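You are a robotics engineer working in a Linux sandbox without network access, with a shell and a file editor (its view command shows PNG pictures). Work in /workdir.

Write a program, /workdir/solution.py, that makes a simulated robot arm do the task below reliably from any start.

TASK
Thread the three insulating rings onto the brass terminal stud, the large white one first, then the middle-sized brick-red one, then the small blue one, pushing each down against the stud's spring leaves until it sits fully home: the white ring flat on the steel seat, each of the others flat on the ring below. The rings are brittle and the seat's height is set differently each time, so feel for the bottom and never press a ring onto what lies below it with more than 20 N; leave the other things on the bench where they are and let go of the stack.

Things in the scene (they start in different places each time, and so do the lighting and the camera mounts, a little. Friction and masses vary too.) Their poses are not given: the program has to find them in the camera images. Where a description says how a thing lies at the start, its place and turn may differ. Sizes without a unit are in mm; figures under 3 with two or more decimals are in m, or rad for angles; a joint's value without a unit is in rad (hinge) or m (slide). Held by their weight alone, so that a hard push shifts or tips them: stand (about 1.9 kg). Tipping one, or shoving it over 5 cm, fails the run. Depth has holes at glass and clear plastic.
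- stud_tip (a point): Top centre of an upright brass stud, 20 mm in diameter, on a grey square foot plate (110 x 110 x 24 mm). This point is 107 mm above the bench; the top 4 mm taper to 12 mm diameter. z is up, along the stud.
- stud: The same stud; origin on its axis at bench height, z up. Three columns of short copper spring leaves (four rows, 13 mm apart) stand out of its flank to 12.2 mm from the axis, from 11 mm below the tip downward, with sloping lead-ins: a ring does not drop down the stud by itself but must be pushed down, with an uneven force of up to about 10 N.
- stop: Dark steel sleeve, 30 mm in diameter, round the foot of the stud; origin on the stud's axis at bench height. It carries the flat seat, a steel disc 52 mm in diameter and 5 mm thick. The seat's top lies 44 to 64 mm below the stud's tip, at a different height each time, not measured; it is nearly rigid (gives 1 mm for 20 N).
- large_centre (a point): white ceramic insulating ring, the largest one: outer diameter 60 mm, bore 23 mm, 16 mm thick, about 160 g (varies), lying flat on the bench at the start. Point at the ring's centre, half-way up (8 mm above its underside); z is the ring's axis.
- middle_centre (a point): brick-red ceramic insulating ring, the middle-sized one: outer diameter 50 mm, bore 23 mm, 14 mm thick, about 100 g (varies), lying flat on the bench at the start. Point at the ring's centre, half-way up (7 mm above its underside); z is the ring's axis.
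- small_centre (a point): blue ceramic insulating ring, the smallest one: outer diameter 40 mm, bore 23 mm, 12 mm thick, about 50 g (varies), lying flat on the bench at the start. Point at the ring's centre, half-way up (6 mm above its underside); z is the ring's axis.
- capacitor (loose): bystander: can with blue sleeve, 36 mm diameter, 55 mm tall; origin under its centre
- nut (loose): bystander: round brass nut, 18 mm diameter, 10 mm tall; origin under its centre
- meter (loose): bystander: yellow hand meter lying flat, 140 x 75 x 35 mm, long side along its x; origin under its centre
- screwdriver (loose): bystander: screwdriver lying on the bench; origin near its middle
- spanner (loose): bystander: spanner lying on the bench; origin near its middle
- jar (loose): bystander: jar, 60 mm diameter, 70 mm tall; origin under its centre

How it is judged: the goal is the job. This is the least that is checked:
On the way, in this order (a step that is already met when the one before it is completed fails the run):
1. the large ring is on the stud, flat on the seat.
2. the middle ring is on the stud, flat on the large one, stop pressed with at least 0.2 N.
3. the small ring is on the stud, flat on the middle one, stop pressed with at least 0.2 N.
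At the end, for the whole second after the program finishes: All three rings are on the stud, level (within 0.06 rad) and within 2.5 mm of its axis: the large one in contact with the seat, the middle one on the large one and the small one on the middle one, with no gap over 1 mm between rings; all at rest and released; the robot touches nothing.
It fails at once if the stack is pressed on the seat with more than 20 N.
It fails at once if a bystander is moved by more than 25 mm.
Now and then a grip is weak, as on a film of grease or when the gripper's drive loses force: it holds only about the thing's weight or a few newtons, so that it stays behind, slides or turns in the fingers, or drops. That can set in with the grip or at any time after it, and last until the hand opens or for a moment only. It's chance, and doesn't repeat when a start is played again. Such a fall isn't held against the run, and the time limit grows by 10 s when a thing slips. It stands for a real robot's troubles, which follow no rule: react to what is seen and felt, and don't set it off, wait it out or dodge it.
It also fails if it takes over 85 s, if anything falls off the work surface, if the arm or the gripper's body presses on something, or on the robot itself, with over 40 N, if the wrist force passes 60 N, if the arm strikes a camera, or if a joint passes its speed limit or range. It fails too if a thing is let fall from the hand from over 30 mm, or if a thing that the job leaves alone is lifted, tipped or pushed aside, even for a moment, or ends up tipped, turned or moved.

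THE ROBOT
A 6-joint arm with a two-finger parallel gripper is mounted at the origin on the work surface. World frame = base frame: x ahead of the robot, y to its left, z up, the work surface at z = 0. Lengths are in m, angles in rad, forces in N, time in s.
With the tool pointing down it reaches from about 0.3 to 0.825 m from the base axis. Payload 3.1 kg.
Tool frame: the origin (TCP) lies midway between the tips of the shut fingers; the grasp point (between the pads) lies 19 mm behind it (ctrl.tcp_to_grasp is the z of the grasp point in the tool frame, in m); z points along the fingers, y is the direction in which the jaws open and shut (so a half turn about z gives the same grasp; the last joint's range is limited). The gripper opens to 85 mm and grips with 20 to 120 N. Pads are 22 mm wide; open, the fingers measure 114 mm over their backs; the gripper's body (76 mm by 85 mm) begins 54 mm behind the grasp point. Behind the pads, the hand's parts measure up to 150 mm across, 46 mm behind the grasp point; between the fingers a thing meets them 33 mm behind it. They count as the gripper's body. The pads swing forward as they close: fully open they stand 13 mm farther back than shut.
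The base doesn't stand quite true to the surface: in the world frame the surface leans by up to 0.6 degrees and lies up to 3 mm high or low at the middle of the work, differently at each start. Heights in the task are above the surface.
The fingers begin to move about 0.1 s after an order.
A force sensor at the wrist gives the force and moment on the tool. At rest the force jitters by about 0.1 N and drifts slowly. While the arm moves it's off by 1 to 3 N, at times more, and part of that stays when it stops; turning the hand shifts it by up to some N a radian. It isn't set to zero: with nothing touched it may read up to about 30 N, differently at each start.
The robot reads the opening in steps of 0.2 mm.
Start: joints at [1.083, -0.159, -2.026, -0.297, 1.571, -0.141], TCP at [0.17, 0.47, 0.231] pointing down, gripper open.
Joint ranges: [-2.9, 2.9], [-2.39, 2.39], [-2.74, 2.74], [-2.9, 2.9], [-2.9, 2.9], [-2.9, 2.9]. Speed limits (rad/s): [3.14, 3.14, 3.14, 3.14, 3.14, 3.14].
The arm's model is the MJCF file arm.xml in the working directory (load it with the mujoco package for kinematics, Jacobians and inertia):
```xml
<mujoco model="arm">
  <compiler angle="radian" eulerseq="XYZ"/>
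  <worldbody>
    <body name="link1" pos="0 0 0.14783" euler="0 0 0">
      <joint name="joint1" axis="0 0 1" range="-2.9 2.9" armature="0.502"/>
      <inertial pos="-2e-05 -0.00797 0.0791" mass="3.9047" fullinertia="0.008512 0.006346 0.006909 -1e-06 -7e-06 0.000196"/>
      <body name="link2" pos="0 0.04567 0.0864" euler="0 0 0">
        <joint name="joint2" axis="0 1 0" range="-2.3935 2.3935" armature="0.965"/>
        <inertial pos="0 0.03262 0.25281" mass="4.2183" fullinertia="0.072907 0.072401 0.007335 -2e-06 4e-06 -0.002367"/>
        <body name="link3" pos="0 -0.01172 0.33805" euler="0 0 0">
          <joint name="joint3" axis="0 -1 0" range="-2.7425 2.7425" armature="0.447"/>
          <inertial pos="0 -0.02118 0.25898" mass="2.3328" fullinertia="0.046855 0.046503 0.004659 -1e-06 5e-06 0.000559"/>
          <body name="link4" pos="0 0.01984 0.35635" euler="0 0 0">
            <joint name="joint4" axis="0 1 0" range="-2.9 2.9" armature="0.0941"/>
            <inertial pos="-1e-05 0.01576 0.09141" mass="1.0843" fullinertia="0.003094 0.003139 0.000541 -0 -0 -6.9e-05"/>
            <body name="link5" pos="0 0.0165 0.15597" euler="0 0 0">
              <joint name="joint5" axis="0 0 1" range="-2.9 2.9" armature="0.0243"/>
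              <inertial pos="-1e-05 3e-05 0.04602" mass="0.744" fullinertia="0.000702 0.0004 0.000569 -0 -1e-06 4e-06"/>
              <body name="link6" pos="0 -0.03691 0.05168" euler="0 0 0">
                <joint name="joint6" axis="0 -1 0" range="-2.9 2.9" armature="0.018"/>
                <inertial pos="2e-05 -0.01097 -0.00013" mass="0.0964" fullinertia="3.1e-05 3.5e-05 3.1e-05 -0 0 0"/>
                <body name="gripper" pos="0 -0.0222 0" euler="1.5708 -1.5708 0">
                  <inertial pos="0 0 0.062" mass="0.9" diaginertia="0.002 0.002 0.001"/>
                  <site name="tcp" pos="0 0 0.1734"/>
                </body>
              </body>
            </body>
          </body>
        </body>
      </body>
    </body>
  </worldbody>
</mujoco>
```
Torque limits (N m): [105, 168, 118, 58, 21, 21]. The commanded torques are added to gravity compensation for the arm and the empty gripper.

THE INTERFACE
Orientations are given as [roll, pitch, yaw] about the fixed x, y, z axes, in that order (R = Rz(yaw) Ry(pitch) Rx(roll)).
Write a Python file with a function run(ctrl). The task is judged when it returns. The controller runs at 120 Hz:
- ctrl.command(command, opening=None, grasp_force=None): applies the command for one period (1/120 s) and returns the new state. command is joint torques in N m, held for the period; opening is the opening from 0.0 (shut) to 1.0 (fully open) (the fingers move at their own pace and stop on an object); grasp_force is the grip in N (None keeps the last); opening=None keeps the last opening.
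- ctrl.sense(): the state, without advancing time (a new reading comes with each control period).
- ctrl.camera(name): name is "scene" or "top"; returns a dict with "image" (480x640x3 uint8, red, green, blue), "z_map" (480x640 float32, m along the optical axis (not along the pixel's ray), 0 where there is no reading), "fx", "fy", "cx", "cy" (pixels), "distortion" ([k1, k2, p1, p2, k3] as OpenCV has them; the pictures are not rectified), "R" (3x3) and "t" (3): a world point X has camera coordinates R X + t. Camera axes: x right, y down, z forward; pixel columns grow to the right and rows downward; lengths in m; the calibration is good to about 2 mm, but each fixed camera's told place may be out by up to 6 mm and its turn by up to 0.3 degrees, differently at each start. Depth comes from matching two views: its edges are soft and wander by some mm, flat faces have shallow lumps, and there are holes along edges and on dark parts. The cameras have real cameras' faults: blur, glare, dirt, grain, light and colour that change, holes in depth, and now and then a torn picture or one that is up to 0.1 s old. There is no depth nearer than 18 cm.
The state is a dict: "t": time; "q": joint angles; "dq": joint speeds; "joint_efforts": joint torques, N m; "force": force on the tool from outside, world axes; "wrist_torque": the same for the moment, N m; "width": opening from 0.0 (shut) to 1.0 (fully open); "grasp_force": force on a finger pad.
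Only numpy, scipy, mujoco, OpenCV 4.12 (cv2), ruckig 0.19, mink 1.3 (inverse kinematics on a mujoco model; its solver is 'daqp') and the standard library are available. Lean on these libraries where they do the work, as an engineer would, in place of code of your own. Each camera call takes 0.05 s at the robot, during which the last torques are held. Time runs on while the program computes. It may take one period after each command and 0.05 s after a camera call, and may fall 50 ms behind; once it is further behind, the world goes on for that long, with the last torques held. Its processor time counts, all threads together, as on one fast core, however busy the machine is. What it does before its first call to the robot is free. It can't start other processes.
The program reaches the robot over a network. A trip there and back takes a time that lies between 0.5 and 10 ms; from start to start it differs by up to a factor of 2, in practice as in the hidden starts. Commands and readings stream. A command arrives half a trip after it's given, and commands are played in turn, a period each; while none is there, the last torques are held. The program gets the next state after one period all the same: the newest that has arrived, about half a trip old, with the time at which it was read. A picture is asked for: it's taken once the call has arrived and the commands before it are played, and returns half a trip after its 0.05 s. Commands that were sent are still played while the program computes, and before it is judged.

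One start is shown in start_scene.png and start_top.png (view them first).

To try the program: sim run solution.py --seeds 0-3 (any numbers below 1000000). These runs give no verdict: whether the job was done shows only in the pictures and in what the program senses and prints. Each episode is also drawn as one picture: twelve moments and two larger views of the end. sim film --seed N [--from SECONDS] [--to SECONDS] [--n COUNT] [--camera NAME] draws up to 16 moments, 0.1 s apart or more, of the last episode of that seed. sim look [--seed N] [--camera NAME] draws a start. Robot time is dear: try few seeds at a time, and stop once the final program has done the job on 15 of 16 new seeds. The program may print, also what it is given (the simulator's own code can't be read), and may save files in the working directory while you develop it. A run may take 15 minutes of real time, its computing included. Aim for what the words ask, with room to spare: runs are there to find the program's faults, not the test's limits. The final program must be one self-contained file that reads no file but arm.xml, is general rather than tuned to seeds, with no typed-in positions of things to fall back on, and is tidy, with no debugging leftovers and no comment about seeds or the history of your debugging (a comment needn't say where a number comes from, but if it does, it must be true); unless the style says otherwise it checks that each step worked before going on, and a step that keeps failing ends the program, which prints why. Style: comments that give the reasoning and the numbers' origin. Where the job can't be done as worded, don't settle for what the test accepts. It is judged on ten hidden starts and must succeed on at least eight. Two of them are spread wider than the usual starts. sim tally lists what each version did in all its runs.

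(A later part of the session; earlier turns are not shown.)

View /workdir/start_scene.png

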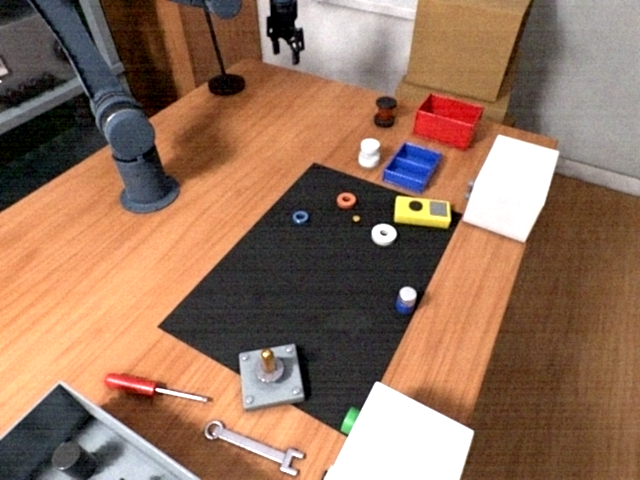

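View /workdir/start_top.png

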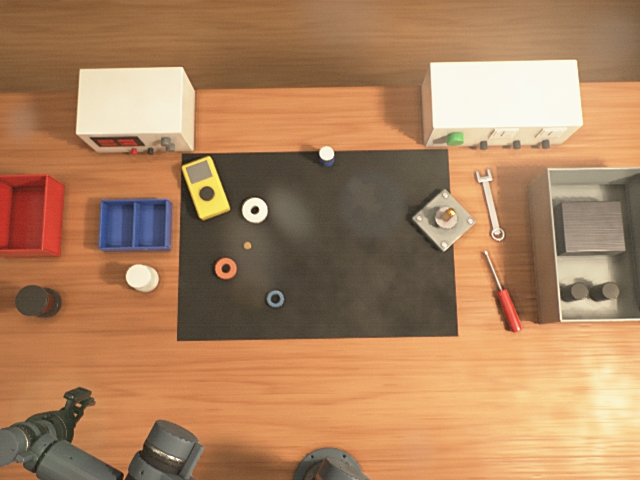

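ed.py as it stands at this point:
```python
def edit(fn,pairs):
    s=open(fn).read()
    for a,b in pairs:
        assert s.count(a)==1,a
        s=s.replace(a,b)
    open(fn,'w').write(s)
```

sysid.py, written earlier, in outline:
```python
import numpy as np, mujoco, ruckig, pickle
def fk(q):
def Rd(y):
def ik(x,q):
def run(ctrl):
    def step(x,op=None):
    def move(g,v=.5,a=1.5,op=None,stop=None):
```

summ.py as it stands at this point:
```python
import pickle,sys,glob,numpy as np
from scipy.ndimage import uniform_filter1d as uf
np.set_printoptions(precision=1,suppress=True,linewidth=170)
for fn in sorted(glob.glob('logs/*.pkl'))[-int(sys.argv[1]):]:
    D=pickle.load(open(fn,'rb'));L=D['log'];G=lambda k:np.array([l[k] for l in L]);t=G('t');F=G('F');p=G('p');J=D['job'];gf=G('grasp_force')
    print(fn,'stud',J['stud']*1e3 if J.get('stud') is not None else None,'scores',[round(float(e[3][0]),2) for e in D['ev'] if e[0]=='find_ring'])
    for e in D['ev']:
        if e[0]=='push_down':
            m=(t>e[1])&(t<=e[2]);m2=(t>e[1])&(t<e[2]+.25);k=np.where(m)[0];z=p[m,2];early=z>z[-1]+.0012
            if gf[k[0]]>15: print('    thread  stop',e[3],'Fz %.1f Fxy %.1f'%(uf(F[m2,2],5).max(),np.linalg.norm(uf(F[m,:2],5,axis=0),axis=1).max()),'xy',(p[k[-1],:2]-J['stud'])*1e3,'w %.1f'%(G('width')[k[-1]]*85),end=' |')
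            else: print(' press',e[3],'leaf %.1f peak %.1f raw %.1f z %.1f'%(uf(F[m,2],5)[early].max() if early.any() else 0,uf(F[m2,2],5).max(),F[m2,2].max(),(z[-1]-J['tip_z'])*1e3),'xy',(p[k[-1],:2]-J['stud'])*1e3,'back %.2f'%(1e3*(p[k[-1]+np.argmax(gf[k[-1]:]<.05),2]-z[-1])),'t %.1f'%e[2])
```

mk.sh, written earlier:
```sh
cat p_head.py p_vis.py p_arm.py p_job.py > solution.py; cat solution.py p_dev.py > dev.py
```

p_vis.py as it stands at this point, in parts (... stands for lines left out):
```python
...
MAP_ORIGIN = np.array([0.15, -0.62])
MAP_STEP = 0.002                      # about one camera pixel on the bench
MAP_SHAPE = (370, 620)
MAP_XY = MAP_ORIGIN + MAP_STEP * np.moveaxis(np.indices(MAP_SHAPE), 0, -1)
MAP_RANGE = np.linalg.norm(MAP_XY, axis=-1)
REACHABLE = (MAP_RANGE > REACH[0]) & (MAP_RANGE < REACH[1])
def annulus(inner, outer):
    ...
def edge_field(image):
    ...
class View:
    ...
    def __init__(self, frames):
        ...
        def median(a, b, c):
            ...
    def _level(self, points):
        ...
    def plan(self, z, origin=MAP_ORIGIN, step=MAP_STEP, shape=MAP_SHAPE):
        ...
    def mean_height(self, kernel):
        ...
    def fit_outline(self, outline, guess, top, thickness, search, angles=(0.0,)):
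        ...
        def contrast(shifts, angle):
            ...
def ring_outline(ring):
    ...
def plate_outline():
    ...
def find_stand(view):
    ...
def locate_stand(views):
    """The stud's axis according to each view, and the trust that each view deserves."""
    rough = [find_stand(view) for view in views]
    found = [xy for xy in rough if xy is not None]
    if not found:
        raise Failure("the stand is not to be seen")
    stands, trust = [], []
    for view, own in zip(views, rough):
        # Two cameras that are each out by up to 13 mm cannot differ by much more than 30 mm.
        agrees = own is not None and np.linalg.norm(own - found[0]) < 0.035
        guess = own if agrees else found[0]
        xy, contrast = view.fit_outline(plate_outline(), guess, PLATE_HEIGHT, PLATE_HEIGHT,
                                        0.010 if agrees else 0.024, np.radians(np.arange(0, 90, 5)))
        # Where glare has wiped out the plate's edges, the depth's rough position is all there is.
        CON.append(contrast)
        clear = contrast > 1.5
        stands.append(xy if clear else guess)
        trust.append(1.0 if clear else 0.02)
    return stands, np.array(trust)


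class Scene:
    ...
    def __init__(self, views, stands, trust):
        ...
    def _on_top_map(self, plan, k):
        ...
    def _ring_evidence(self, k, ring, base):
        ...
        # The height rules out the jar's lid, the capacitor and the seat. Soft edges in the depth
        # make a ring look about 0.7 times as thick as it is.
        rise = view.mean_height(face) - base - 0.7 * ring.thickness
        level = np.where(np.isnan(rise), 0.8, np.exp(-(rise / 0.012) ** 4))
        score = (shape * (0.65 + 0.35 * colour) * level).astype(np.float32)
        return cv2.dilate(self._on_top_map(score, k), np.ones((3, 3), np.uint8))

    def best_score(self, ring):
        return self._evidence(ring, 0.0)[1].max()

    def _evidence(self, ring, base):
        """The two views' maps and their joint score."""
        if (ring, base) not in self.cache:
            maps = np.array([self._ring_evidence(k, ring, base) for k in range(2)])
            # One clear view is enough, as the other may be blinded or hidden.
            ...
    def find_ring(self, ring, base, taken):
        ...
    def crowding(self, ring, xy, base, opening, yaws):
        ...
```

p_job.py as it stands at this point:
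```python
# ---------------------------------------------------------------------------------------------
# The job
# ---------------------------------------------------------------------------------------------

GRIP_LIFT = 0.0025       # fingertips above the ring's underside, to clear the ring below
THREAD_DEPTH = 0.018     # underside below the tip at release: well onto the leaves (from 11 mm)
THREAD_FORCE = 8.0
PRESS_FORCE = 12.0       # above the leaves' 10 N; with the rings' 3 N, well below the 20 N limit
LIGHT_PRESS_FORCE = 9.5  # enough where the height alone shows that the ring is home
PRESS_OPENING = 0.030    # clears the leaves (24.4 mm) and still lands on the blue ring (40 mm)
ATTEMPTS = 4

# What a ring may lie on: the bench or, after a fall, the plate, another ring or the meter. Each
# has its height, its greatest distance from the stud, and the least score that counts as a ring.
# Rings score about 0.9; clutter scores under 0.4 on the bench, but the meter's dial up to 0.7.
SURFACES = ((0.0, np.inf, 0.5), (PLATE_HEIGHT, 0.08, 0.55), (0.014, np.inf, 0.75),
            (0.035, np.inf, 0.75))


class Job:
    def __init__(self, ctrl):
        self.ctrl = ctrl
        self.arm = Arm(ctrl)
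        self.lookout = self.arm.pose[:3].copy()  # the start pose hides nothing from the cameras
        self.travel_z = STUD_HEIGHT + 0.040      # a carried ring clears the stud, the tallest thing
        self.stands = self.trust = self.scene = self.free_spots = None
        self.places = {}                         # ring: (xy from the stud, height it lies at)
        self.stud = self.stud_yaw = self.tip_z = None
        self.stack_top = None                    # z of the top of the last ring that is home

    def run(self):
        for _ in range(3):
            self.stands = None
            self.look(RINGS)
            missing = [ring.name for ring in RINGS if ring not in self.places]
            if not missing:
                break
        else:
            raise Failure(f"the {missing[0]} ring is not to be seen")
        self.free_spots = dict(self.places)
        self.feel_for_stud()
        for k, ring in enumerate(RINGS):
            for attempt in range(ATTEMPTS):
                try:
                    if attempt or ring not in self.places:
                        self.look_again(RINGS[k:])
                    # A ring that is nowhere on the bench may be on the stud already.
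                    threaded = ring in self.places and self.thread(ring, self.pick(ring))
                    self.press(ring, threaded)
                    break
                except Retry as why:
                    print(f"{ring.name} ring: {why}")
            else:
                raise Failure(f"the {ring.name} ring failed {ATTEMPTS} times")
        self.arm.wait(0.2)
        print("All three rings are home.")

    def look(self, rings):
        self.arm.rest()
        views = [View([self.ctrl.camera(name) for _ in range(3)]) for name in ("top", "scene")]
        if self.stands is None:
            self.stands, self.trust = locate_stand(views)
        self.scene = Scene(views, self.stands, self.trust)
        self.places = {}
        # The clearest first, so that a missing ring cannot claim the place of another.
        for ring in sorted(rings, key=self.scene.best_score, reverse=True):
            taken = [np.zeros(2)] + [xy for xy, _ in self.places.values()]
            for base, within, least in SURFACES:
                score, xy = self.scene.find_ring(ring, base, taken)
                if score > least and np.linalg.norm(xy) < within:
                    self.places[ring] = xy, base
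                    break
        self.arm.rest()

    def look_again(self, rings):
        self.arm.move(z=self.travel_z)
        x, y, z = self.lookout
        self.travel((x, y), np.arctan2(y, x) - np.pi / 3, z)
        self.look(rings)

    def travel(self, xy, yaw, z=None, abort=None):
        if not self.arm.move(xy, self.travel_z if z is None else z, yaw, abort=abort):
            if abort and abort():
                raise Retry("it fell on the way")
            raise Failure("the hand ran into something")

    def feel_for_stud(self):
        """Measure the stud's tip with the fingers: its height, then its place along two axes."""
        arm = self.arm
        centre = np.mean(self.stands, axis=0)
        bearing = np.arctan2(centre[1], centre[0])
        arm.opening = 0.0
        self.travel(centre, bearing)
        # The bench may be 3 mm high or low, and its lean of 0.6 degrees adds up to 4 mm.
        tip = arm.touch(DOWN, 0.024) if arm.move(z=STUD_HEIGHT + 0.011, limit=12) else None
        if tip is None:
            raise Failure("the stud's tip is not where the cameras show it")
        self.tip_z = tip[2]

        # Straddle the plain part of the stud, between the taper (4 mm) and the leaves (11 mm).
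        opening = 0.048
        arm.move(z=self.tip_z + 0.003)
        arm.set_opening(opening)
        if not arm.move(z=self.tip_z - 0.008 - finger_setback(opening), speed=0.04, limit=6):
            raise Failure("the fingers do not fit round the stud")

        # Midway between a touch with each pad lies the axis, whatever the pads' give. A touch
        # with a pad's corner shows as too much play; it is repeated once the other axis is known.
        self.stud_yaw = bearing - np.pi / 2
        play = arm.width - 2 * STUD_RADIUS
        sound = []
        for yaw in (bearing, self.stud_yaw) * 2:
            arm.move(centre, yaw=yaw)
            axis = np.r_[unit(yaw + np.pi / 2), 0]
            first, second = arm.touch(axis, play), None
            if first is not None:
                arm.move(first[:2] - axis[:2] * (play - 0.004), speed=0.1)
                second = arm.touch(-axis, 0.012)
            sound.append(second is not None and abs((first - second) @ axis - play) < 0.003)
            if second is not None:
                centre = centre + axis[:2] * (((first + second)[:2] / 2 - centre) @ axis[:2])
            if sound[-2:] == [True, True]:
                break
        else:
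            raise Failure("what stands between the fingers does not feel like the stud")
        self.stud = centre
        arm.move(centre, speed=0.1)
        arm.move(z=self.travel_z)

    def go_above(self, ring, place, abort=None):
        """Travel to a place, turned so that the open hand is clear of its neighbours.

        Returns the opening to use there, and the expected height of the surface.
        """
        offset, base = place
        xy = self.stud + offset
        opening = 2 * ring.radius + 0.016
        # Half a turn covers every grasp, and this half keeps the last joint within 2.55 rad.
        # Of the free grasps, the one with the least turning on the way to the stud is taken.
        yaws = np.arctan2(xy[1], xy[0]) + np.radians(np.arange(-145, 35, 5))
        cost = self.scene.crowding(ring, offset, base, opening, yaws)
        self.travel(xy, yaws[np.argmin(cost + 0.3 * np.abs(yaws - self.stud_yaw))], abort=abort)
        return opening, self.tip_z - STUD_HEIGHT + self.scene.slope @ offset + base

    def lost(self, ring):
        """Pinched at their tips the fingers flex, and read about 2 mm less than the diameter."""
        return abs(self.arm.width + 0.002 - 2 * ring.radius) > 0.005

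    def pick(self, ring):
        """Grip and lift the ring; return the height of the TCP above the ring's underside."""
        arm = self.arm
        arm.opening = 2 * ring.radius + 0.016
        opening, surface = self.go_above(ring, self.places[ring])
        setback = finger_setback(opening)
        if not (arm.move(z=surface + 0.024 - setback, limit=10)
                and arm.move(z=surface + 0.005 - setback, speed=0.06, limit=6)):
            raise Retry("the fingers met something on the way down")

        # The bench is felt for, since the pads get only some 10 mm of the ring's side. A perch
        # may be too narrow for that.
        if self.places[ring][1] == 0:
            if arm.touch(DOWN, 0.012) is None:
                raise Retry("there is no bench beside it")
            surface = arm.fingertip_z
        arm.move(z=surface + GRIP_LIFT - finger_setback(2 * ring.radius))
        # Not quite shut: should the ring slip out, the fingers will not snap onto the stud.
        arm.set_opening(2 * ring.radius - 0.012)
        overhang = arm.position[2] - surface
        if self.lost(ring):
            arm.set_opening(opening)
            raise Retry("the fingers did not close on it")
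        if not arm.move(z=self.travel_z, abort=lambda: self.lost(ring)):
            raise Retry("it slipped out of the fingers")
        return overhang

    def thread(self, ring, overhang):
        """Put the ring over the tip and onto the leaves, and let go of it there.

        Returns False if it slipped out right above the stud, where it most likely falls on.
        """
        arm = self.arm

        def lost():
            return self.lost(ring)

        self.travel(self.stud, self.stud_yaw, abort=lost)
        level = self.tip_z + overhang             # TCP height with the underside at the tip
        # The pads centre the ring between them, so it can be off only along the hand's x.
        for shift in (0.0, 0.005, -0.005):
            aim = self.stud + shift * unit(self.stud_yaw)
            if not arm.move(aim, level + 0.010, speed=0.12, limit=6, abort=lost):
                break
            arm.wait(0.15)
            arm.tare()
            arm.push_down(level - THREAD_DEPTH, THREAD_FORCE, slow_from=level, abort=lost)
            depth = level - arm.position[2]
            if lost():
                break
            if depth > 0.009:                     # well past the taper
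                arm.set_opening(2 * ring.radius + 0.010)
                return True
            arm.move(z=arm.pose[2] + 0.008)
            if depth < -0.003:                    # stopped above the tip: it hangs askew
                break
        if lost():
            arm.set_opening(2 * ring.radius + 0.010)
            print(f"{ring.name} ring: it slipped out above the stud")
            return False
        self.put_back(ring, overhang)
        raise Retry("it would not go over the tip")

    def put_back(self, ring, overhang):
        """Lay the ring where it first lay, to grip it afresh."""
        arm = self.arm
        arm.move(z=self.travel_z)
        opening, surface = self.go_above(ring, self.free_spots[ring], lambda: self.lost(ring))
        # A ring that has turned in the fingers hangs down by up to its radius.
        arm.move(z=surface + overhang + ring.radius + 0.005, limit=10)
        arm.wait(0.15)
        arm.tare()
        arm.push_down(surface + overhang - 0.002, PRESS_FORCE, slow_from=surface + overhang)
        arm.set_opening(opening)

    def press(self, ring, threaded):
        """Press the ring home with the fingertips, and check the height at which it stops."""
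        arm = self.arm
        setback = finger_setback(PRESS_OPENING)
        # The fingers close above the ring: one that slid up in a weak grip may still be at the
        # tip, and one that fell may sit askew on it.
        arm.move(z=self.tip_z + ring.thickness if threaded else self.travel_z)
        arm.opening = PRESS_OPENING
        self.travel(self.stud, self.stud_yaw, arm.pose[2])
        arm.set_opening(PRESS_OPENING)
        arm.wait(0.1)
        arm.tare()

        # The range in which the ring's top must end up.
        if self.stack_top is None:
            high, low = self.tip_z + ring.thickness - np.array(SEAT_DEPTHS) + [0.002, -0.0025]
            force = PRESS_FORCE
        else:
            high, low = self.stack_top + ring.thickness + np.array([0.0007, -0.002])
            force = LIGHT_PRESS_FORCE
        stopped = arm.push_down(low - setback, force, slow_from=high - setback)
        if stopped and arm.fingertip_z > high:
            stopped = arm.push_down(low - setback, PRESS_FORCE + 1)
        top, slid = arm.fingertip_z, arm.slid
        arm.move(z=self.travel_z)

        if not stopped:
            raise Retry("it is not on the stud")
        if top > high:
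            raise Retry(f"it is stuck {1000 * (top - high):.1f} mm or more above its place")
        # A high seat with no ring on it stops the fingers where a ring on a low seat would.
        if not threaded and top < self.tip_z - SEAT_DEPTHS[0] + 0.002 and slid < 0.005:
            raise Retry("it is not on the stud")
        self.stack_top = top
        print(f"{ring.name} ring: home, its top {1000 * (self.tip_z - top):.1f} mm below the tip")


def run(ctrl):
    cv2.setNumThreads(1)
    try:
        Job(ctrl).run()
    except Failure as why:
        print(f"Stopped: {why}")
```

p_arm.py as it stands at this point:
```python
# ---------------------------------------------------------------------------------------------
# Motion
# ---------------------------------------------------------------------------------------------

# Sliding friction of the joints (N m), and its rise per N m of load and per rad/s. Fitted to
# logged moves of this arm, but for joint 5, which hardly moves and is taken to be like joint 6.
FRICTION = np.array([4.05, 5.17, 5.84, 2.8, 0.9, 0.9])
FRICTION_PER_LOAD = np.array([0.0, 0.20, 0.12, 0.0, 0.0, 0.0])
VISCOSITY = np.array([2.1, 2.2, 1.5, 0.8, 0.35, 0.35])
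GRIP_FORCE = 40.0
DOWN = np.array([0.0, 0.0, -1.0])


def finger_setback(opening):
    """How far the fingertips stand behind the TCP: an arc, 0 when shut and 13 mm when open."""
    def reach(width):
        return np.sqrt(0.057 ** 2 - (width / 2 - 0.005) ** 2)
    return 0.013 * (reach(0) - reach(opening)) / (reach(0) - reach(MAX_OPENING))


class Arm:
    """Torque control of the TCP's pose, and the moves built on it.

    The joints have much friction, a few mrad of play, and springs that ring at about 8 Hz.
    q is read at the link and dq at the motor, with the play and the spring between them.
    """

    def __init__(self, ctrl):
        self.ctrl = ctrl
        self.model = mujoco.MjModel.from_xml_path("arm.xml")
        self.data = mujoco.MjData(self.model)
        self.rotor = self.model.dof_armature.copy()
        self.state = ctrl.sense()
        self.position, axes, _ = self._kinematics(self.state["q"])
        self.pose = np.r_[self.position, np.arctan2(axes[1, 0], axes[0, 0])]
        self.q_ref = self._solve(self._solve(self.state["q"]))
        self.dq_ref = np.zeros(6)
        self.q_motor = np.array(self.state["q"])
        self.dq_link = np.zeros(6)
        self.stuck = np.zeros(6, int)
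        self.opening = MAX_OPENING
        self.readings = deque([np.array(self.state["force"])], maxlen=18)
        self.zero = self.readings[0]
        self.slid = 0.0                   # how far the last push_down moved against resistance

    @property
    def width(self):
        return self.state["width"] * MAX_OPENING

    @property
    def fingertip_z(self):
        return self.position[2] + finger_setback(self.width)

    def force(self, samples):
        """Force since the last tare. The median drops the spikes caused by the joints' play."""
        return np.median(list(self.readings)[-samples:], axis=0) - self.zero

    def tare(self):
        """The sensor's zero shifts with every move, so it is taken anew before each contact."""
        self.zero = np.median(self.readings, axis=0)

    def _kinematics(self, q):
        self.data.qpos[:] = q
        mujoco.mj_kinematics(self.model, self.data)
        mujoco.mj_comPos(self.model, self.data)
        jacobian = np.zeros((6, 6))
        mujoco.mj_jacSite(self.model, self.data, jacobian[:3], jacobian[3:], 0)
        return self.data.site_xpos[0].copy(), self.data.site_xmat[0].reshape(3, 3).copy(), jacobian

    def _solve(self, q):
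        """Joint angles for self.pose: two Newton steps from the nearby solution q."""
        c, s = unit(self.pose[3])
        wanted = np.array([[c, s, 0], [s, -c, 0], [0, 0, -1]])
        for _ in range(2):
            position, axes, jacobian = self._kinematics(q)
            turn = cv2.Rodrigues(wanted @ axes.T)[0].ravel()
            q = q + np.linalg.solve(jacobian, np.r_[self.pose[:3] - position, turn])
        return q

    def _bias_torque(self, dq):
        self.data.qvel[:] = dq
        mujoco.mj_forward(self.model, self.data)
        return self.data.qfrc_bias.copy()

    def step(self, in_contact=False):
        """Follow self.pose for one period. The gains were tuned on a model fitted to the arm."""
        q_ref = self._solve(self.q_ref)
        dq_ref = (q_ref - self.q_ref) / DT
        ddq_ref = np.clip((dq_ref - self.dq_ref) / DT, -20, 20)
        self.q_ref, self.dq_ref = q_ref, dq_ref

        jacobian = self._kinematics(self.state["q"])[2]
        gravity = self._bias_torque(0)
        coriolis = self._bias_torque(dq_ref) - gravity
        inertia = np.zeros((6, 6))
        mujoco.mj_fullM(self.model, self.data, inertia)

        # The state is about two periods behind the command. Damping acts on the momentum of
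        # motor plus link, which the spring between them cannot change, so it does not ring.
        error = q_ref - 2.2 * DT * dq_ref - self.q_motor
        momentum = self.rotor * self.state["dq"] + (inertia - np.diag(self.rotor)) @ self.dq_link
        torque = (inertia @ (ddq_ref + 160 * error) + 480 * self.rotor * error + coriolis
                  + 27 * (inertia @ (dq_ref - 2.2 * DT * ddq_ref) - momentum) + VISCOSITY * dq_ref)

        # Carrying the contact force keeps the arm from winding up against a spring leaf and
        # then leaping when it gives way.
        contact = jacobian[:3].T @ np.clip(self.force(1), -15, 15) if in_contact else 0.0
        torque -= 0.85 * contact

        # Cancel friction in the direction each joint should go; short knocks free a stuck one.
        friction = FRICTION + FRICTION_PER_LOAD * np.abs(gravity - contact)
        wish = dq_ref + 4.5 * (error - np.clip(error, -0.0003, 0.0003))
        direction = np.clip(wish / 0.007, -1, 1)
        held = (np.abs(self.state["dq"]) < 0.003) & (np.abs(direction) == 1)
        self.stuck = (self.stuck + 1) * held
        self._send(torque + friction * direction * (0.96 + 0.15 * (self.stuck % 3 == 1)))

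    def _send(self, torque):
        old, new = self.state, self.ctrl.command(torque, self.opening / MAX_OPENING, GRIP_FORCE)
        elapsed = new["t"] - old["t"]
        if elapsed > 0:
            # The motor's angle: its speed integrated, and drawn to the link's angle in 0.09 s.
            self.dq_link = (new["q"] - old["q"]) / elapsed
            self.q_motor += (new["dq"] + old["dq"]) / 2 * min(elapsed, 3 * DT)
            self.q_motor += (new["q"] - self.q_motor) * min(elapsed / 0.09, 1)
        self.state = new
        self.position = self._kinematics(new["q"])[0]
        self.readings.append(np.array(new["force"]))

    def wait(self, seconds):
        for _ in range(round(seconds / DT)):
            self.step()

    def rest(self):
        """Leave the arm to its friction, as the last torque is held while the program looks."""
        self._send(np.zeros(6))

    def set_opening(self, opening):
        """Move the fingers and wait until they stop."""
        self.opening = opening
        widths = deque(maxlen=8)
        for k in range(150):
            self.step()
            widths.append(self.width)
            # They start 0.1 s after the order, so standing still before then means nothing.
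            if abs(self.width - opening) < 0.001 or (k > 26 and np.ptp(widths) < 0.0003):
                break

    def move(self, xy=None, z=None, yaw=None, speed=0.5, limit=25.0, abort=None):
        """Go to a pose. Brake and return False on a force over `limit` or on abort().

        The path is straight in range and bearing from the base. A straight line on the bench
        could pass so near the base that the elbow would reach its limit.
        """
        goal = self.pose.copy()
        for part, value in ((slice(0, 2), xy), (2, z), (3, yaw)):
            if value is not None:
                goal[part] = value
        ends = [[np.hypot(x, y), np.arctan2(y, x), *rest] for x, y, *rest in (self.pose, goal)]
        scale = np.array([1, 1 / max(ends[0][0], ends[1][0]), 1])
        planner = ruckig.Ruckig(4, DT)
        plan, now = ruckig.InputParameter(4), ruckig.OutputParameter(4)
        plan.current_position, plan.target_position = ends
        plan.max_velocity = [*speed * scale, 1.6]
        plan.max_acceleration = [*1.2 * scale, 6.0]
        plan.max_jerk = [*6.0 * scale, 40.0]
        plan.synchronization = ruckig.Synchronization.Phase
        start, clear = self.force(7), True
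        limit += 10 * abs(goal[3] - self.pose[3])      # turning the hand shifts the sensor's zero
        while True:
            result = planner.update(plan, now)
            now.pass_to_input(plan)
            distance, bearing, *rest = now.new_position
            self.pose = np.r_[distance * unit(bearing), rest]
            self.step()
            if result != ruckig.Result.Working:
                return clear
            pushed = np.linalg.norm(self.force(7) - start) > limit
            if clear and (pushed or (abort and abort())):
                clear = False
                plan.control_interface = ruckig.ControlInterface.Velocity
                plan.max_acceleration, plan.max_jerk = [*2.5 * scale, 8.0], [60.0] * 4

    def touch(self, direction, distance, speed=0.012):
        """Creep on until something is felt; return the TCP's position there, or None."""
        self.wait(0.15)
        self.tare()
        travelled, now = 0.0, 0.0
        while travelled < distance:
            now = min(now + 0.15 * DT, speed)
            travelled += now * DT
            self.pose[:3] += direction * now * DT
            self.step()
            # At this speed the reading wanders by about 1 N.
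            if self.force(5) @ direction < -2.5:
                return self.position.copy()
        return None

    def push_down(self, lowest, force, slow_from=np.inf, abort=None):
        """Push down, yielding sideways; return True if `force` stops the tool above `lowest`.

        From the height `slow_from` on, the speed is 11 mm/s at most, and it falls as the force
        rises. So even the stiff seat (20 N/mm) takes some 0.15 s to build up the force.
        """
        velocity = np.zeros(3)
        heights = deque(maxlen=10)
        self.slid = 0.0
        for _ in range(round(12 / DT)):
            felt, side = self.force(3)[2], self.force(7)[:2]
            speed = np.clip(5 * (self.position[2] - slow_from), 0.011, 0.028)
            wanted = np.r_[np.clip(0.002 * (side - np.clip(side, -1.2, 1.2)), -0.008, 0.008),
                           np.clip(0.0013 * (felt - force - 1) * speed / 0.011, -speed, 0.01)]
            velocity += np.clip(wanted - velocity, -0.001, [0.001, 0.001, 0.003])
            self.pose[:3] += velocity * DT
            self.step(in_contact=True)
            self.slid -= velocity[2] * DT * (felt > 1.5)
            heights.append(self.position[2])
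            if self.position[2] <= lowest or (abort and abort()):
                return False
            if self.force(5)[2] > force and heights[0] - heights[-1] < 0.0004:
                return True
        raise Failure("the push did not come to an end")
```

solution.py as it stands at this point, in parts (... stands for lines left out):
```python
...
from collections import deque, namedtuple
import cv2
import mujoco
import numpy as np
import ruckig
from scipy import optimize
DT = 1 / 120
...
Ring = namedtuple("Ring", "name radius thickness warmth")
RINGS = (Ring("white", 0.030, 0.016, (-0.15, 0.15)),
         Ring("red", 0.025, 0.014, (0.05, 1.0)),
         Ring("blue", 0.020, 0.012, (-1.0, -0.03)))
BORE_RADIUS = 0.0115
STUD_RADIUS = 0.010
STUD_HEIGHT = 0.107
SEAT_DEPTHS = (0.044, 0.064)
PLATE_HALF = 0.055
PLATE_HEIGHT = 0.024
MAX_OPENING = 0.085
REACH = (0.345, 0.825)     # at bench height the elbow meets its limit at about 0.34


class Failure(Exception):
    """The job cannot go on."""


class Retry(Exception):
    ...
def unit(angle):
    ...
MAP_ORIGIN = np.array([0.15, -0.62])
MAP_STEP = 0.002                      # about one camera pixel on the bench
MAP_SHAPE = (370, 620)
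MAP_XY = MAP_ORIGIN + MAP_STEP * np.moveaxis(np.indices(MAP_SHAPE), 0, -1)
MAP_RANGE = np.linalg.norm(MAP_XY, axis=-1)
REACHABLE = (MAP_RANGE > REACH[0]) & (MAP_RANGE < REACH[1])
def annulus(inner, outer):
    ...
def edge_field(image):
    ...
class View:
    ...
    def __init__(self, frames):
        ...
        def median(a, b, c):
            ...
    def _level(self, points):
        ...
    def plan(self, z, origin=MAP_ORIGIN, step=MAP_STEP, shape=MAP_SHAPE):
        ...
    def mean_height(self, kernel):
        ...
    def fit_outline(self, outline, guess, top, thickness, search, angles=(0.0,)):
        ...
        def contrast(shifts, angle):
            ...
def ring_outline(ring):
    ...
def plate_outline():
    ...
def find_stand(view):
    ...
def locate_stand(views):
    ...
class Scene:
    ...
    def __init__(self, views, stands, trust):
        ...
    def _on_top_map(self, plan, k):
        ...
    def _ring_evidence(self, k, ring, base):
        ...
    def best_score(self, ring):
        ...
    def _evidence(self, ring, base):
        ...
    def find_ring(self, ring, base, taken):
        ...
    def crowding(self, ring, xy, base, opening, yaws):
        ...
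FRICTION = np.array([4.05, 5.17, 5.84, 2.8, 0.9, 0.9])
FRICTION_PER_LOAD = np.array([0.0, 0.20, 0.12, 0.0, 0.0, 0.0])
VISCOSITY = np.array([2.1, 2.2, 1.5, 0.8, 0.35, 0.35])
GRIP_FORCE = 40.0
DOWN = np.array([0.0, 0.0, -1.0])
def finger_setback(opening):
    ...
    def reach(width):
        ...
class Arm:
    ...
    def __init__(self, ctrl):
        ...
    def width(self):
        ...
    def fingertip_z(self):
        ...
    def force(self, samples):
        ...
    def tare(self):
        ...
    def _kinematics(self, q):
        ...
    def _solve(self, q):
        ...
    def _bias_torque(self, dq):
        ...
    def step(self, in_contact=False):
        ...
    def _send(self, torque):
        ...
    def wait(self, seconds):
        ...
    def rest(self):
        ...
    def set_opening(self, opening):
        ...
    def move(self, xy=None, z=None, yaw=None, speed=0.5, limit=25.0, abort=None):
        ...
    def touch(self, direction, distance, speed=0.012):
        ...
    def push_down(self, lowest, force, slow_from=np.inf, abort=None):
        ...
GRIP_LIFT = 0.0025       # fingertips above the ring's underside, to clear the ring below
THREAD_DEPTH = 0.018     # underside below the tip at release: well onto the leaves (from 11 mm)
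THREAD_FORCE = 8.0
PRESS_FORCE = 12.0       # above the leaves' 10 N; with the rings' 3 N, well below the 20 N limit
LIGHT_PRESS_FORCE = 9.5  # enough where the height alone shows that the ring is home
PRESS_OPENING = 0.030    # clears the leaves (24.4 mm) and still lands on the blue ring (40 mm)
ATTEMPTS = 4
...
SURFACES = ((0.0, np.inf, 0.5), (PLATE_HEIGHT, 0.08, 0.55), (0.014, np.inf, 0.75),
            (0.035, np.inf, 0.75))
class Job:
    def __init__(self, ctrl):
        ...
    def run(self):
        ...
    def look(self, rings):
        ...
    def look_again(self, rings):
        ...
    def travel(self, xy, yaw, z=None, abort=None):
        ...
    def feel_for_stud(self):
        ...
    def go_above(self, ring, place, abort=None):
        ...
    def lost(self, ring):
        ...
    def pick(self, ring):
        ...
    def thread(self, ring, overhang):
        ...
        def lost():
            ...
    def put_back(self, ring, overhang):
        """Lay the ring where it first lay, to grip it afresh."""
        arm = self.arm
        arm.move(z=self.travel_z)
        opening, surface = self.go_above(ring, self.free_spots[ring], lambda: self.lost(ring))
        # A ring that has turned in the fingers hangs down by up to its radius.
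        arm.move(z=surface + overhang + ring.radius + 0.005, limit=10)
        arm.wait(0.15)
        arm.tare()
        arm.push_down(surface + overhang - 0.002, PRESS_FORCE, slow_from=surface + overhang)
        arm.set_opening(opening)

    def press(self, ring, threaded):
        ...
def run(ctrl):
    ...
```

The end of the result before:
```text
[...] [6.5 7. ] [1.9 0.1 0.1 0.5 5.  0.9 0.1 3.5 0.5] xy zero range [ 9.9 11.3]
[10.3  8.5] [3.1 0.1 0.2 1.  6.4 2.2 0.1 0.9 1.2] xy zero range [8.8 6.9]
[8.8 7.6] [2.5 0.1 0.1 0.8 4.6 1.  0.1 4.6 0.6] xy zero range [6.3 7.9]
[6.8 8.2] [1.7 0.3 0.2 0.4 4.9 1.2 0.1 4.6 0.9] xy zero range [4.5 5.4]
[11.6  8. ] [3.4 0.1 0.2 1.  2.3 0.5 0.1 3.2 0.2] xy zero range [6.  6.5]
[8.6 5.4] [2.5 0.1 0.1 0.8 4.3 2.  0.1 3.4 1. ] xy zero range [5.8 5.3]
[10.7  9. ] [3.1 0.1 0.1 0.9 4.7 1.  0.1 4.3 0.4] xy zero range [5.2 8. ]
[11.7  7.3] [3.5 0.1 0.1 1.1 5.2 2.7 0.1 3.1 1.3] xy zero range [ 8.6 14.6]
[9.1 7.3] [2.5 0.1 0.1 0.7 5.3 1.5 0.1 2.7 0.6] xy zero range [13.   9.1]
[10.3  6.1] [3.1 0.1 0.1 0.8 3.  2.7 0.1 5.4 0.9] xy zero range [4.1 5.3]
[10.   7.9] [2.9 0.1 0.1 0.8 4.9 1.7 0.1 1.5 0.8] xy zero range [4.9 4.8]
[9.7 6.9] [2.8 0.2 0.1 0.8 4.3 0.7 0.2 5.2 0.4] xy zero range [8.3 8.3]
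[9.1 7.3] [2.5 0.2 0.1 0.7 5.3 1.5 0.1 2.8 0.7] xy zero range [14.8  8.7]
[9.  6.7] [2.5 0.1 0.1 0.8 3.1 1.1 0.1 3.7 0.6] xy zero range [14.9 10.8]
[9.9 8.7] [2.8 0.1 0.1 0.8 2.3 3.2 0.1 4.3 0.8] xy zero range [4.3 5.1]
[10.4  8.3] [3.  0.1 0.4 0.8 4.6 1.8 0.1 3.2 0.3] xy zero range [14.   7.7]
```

```bash
cd /workdir; python - <<'E'
from ed import edit
edit('p_vis.py',[("        CON.append(contrast)\n",""),
("""position is all there is.
""","""position is all there is.
        # A plate in plain sight has a contrast of 5 or more, a wiped-out one about 1 or less.
"""),
('''    def best_score(self, ring):
''','''    def best_score(self, ring):
        """How clearly the ring is seen anywhere on the bench."""
''')])
edit('p_job.py',[("# a carried ring clears the stud, the tallest thing","# a carried ring clears the stud and the jar")])
edit('p_arm.py',[("""(N m), and its rise per N m of load and per rad/s. Fitted to
# logged moves of this arm, but for joint 5, which hardly moves and is taken to be like joint 6.""","""(N m), and its rise per N m of load and per rad/s. Estimated
# from logged moves of this arm; joint 5 hardly moves and is taken to be like joint 6."""),
("GRIP_FORCE = 40.0\n","GRIP_FORCE = 40.0        # holds against the 8 N of threading with friction to spare\n"),
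('''13 mm when open."""
''','''13 mm when open."""
    # The arc's shape assumes a 57 mm link that pivots 5 mm off the shut position.
''')])
E
sh mk.sh; python - <<'E'
from sysid import *
q=np.array([0,.3,-2,-.7,1.571,0])
for r in (.5,.42,.38,.36,.345,.335):
    for _ in range(5): q=ik(np.array([r,0,-.005,0]),q)
    print(r,q.round(2))
E
(cat dev.py; cat <<'E'
_th=Job.thread;_n=[0]
def _t2(self,ring,o):
    _n[0]+=1; s=self.stud.copy()
    if _n[0]==2: self.stud=s+.011*unit(self.stud_yaw+np.pi/2)
    try: return _th(self,ring,o)
    finally: self.stud=s
Job.thread=_t2
E
) > inj_pb.py; sim run inj_pb.py --seeds 30; python summ.py 1
```

```text
0.5 [-0.14  0.39 -2.29 -1.11  1.57 -0.14]
0.42 [-0.17  0.25 -2.54 -1.22  1.57 -0.17]
0.38 [-0.19  0.17 -2.66 -1.26  1.57 -0.19]
0.36 [-0.2   0.13 -2.72 -1.28  1.57 -0.2 ]
0.345 [-0.21  0.1  -2.77 -1.3   1.57 -0.21]
0.335 [-0.21  0.08 -2.8  -1.3   1.57 -0.21]
seed 30: ran (78.64 s, 1.68 s of it while the program computed)
  peaks (forces smoothed over 0.04 s; joint_speed as a share of its limit): {'wrist_N': 13.65, 'joint_speed': 0.54}
  printed:
    white ring: home, its top 32.8 mm below the tip
    red ring: it would not go over the tip
    red ring: home, its top 18.7 mm below the tip
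    blue ring: home, its top 6.7 mm below the tip
    All three rings are home.
    log 1799220283.658 stud err [[1.5, 2.0], [-7.2, -3.0]]
seed 30 drawn, picture: /workdir/pics/film_41_30.png
1 run
logs/1799220283.658.pkl stud [ 521.1 -208.2] scores [0.97, 0.96, 0.96, 0.97, 0.96]
    thread  stop False Fz 2.6 Fxy 3.6 xy [-0.1  0. ] w 57.5 | press True leaf 3.6 peak 12.8 raw 13.3 z -33.5 xy [-0.1  0.4] back 0.57 t 27.8
    thread  stop True Fz 8.2 Fxy 2.0 xy [10.2 -3.8] w 47.4 |    thread  stop True Fz 8.3 Fxy 2.7 xy [ 8.3 -8.8] w 47.4 |    thread  stop True Fz 8.9 Fxy 2.4 xy [11.7 -0.1] w 47.4 |    thread  stop True Fz 17.4 Fxy 3.5 xy [-99.9 379.4] w 47.4 |    thread  stop False Fz 3.0 Fxy 2.4 xy [-0.  -0.9] w 47.6 | press True leaf 4.7 peak 11.3 raw 11.7 z -19.3 xy [-0.1 -0.2] back 0.53 t 63.1
    thread  stop False Fz 2.9 Fxy 3.1 xy [ 0.1 -1. ] w 37.7 | press True leaf 0.6 peak 10.8 raw 11.2 z -7.3 xy [-0.  -0.2] back 0.35 t 76.1
```

```bash
cd /workdir; python - <<'E'
from ed import edit
edit('p_head.py',[("REACH = (0.345, 0.825)     # at bench height the elbow meets its limit at about 0.34","REACH = (0.36, 0.825)     # at bench height the elbow meets its limit at about 0.353")])
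edit('p_job.py',[("arm.push_down(surface + overhang - 0.002, PRESS_FORCE, slow_from=surface + overhang)","# The bench is far stiffer than the seat, so it is met with less force.\n        arm.push_down(surface + overhang - 0.003, 5.0, slow_from=surface + overhang + 0.005)")])
E
sh mk.sh; awk 'length>100' solution.py; sim run solution.py --seeds 100-107 | grep -v 'printed'
```

```text
seed 100: ran (56.28 s, 0.86 s of it while the program computed)
  peaks (forces smoothed over 0.04 s; joint_speed as a share of its limit): {'wrist_N': 9.59, 'joint_speed': 0.59}
    white ring: home, its top 29.1 mm below the tip
    red ring: home, its top 14.8 mm below the tip
    blue ring: home, its top 2.8 mm below the tip
    All three rings are home.
seed 101: ran (56.75 s, 0.87 s of it while the program computed)
  peaks (forces smoothed over 0.04 s; joint_speed as a share of its limit): {'wrist_N': 9.52, 'joint_speed': 0.53}
    white ring: home, its top 42.8 mm below the tip
    red ring: home, its top 28.5 mm below the tip
    blue ring: home, its top 16.4 mm below the tip
    All three rings are home.
seed 102: ran (66.06 s, 1.51 s of it while the program computed)
  peaks (forces smoothed over 0.04 s; joint_speed as a share of its limit): {'wrist_N': 8.73, 'joint_speed': 0.53}
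    white ring: it slipped out of the fingers
    white ring: home, its top 34.8 mm below the tip
    red ring: home, its top 20.6 mm below the tip
    blue ring: home, its top 8.7 mm below the tip
    All three rings are home.
seed 103: ran (57.61 s, 0.87 s of it while the program computed)
  peaks (forces smoothed over 0.04 s; joint_speed as a share of its limit): {'wrist_N': 9.09, 'joint_speed': 0.54}
    white ring: home, its top 31.4 mm below the tip
    red ring: home, its top 17.2 mm below the tip
    blue ring: home, its top 5.2 mm below the tip
    All three rings are home.
seed 104: ran (57.71 s, 0.85 s of it while the program computed)
  peaks (forces smoothed over 0.04 s; joint_speed as a share of its limit): {'wrist_N': 9.8, 'joint_speed': 0.53}
    white ring: home, its top 41.0 mm below the tip
    red ring: home, its top 26.6 mm below the tip
    blue ring: home, its top 14.8 mm below the tip
    All three rings are home.
seed 105: ran (57.93 s, 0.8 s of it while the program computed)
  peaks (forces smoothed over 0.04 s; joint_speed as a share of its limit): {'wrist_N': 9.08, 'joint_speed': 0.53}
    white ring: home, its top 40.6 mm below the tip
    red ring: home, its top 26.2 mm below the tip
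    blue ring: home, its top 14.5 mm below the tip
    All three rings are home.
seed 106: ran (56.13 s, 0.79 s of it while the program computed)
  peaks (forces smoothed over 0.04 s; joint_speed as a share of its limit): {'wrist_N': 9.05, 'joint_speed': 0.54}
    white ring: home, its top 29.3 mm below the tip
    red ring: home, its top 15.0 mm below the tip
    blue ring: home, its top 3.0 mm below the tip
    All three rings are home.
seed 107: ran (56.84 s, 0.83 s of it while the program computed)
  peaks (forces smoothed over 0.04 s; joint_speed as a share of its limit): {'wrist_N': 9.77, 'joint_speed': 0.71}
    white ring: home, its top 38.6 mm below the tip
    red ring: home, its top 24.4 mm below the tip
    blue ring: home, its top 12.4 mm below the tip
    All three rings are home.
seed 100 drawn, picture: /workdir/pics/film_49_100.png
seed 101 drawn, picture: /workdir/pics/film_49_101.png
seed 102 drawn, picture: /workdir/pics/film_49_102.png
seed 103 drawn, picture: /workdir/pics/film_49_103.png
seed 104 drawn, picture: /workdir/pics/film_49_104.png
seed 105 drawn, picture: /workdir/pics/film_49_105.png
seed 106 drawn, picture: /workdir/pics/film_49_106.png
seed 107 drawn, picture: /workdir/pics/film_49_107.png
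8 run
```

```bash
cd /workdir; sim run solution.py --seeds 108-115 | grep -v 'printed\|drawn'; python - <<'E'
import cv2,glob,numpy as np
ims=[]
for s in range(100,116):
    im=cv2.imread(glob.glob(f'pics/film_*_{s}.png')[0]);a=cv2.resize(im[:225,:300],(400,300),interpolation=cv2.INTER_CUBIC);b=cv2.resize(im[675:,600:],(400,300),interpolation=cv2.INTER_AREA)
    ims.append(np.hstack([a[40:290,90:330],b[40:290,90:330]]))
cv2.imwrite('m.png',np.vstack([np.hstack(ims[i:i+4]) for i in range(0,16,4)]))
E
sim tally solution.py
```

View /workdir/m.png

```text
seed 108: ran (57.17 s, 0.82 s of it while the program computed)
  peaks (forces smoothed over 0.04 s; joint_speed as a share of its limit): {'wrist_N': 9.43, 'joint_speed': 0.53}
    white ring: home, its top 43.8 mm below the tip
    red ring: home, its top 29.6 mm below the tip
    blue ring: home, its top 17.5 mm below the tip
    All three rings are home.
seed 109: ran (57.08 s, 0.89 s of it while the program computed)
  peaks (forces smoothed over 0.04 s; joint_speed as a share of its limit): {'wrist_N': 10.01, 'joint_speed': 0.53}
    white ring: home, its top 36.5 mm below the tip
    red ring: home, its top 22.3 mm below the tip
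    blue ring: home, its top 10.3 mm below the tip
    All three rings are home.
seed 110: ran (60.09 s, 0.82 s of it while the program computed)
  peaks (forces smoothed over 0.04 s; joint_speed as a share of its limit): {'wrist_N': 9.32, 'joint_speed': 0.54}
    white ring: home, its top 43.8 mm below the tip
    red ring: home, its top 29.6 mm below the tip
    blue ring: home, its top 17.6 mm below the tip
    All three rings are home.
seed 111: ran (57.79 s, 0.88 s of it while the program computed)
  peaks (forces smoothed over 0.04 s; joint_speed as a share of its limit): {'wrist_N': 9.19, 'joint_speed': 0.53}
    white ring: home, its top 33.1 mm below the tip
    red ring: home, its top 19.0 mm below the tip
    blue ring: home, its top 6.9 mm below the tip
    All three rings are home.
seed 112: ran (66.75 s, 1.29 s of it while the program computed)
  peaks (forces smoothed over 0.04 s; joint_speed as a share of its limit): {'wrist_N': 8.75, 'joint_speed': 0.53}
    white ring: home, its top 47.1 mm below the tip
    red ring: it slipped out of the fingers
    red ring: home, its top 32.8 mm below the tip
    blue ring: home, its top 20.8 mm below the tip
    All three rings are home.
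seed 113: ran (59.13 s, 0.84 s of it while the program computed)
  peaks (forces smoothed over 0.04 s; joint_speed as a share of its limit): {'wrist_N': 9.59, 'joint_speed': 0.53}
    white ring: home, its top 39.3 mm below the tip
    red ring: home, its top 25.0 mm below the tip
    blue ring: home, its top 13.1 mm below the tip
    All three rings are home.
seed 114: ran (56.58 s, 0.82 s of it while the program computed)
  peaks (forces smoothed over 0.04 s; joint_speed as a share of its limit): {'wrist_N': 8.43, 'joint_speed': 0.6}
    white ring: home, its top 36.4 mm below the tip
    red ring: home, its top 22.2 mm below the tip
    blue ring: home, its top 10.3 mm below the tip
    All three rings are home.
seed 115: ran (59.02 s, 0.78 s of it while the program computed)
  peaks (forces smoothed over 0.04 s; joint_speed as a share of its limit): {'wrist_N': 9.71, 'joint_speed': 0.53}
    white ring: home, its top 48.5 mm below the tip
    red ring: home, its top 34.3 mm below the tip
    blue ring: home, its top 22.3 mm below the tip
    All three rings are home.
8 run
versions 1-9: 30 runs
version 10, inj_22.py: 1 runs, on seeds 22; peak wrist force 9 N, highest fall 0 mm, largest shift of a thing to be left alone 0 mm
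version 11, inj_20.py: 1 runs, on seeds 20; peak wrist force 10 N, highest fall 26 mm, largest shift of a thing to be left alone 0 mm
version 12, inj_23.py: 1 runs, on seeds 23; peak wrist force 7 N, highest fall 30 mm, largest shift of a thing to be left alone 0 mm
version 13, inj_25.py: 1 runs, on seeds 25; peak wrist force 10 N, highest fall 0 mm, largest shift of a thing to be left alone 0 mm
version 14, inj_26.py: 1 runs, on seeds 26; peak wrist force 9 N, highest fall 32 mm, largest shift of a thing to be left alone 0 mm
version 15, inj_24.py: 1 runs, on seeds 24; peak wrist force 10 N, highest fall 31 mm, largest shift of a thing to be left alone 0 mm
version 16, inj_23.py: 1 runs, on seeds 23; peak wrist force 9 N, highest fall 35 mm, largest shift of a thing to be left alone 0 mm
version 17, inj_29.py: 1 runs, on seeds 29; peak wrist force 9 N, highest fall 37 mm, largest shift of a thing to be left alone 0 mm
version 18, inj_28.py: 1 runs, on seeds 28; peak wrist force 8 N, highest fall 50 mm, largest shift of a thing to be left alone 0 mm
version 19, inj_27.py: 1 runs, on seeds 27; peak wrist force 10 N, highest fall 96 mm, largest shift of a thing to be left alone 0 mm
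version 20, inj_pb.py: 1 runs, on seeds 30; peak wrist force 14 N, highest fall 0 mm, largest shift of a thing to be left alone 0 mm
version 21, solution.py as it stands: 16 runs, on seeds 100-115; peak wrist force 10 N, highest fall 11 mm, largest shift of a thing to be left alone 0 mm
```

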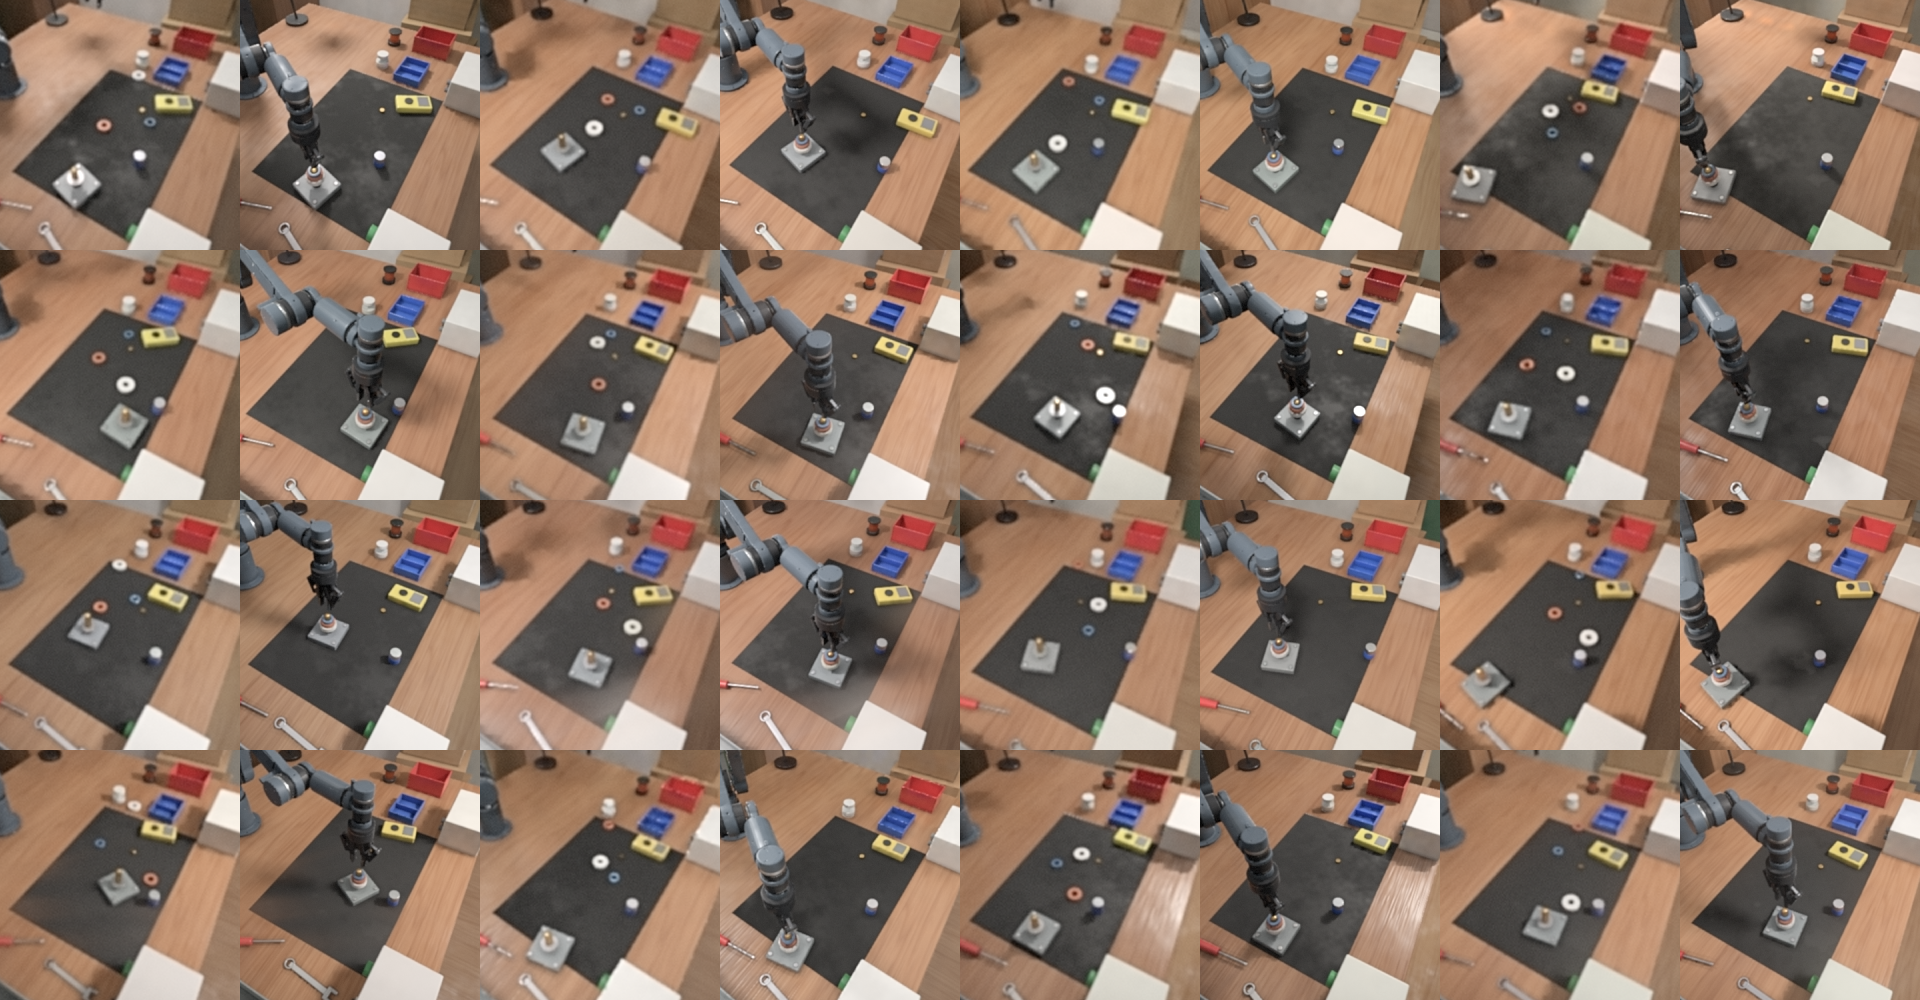

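```bash
cd /workdir; mkdir -p dev; for f in *; do case $f in solution.py|arm.xml|start_*.png|pics|dev) ;; *) mv $f dev/;; esac; done; ls; grep -n -i 'seed\|pickle\|open(\|CON\b\|debug' solution.py; wc -l solution.py; sim tally solution.py | tail -1
```

```text
arm.xml
dev
pics
solution.py
start_scene.png
start_top.png
822 solution.py
version 21, solution.py as it stands: 16 runs, on seeds 100-115; peak wrist force 10 N, highest fall 11 mm, largest shift of a thing to be left alone 0 mm
```

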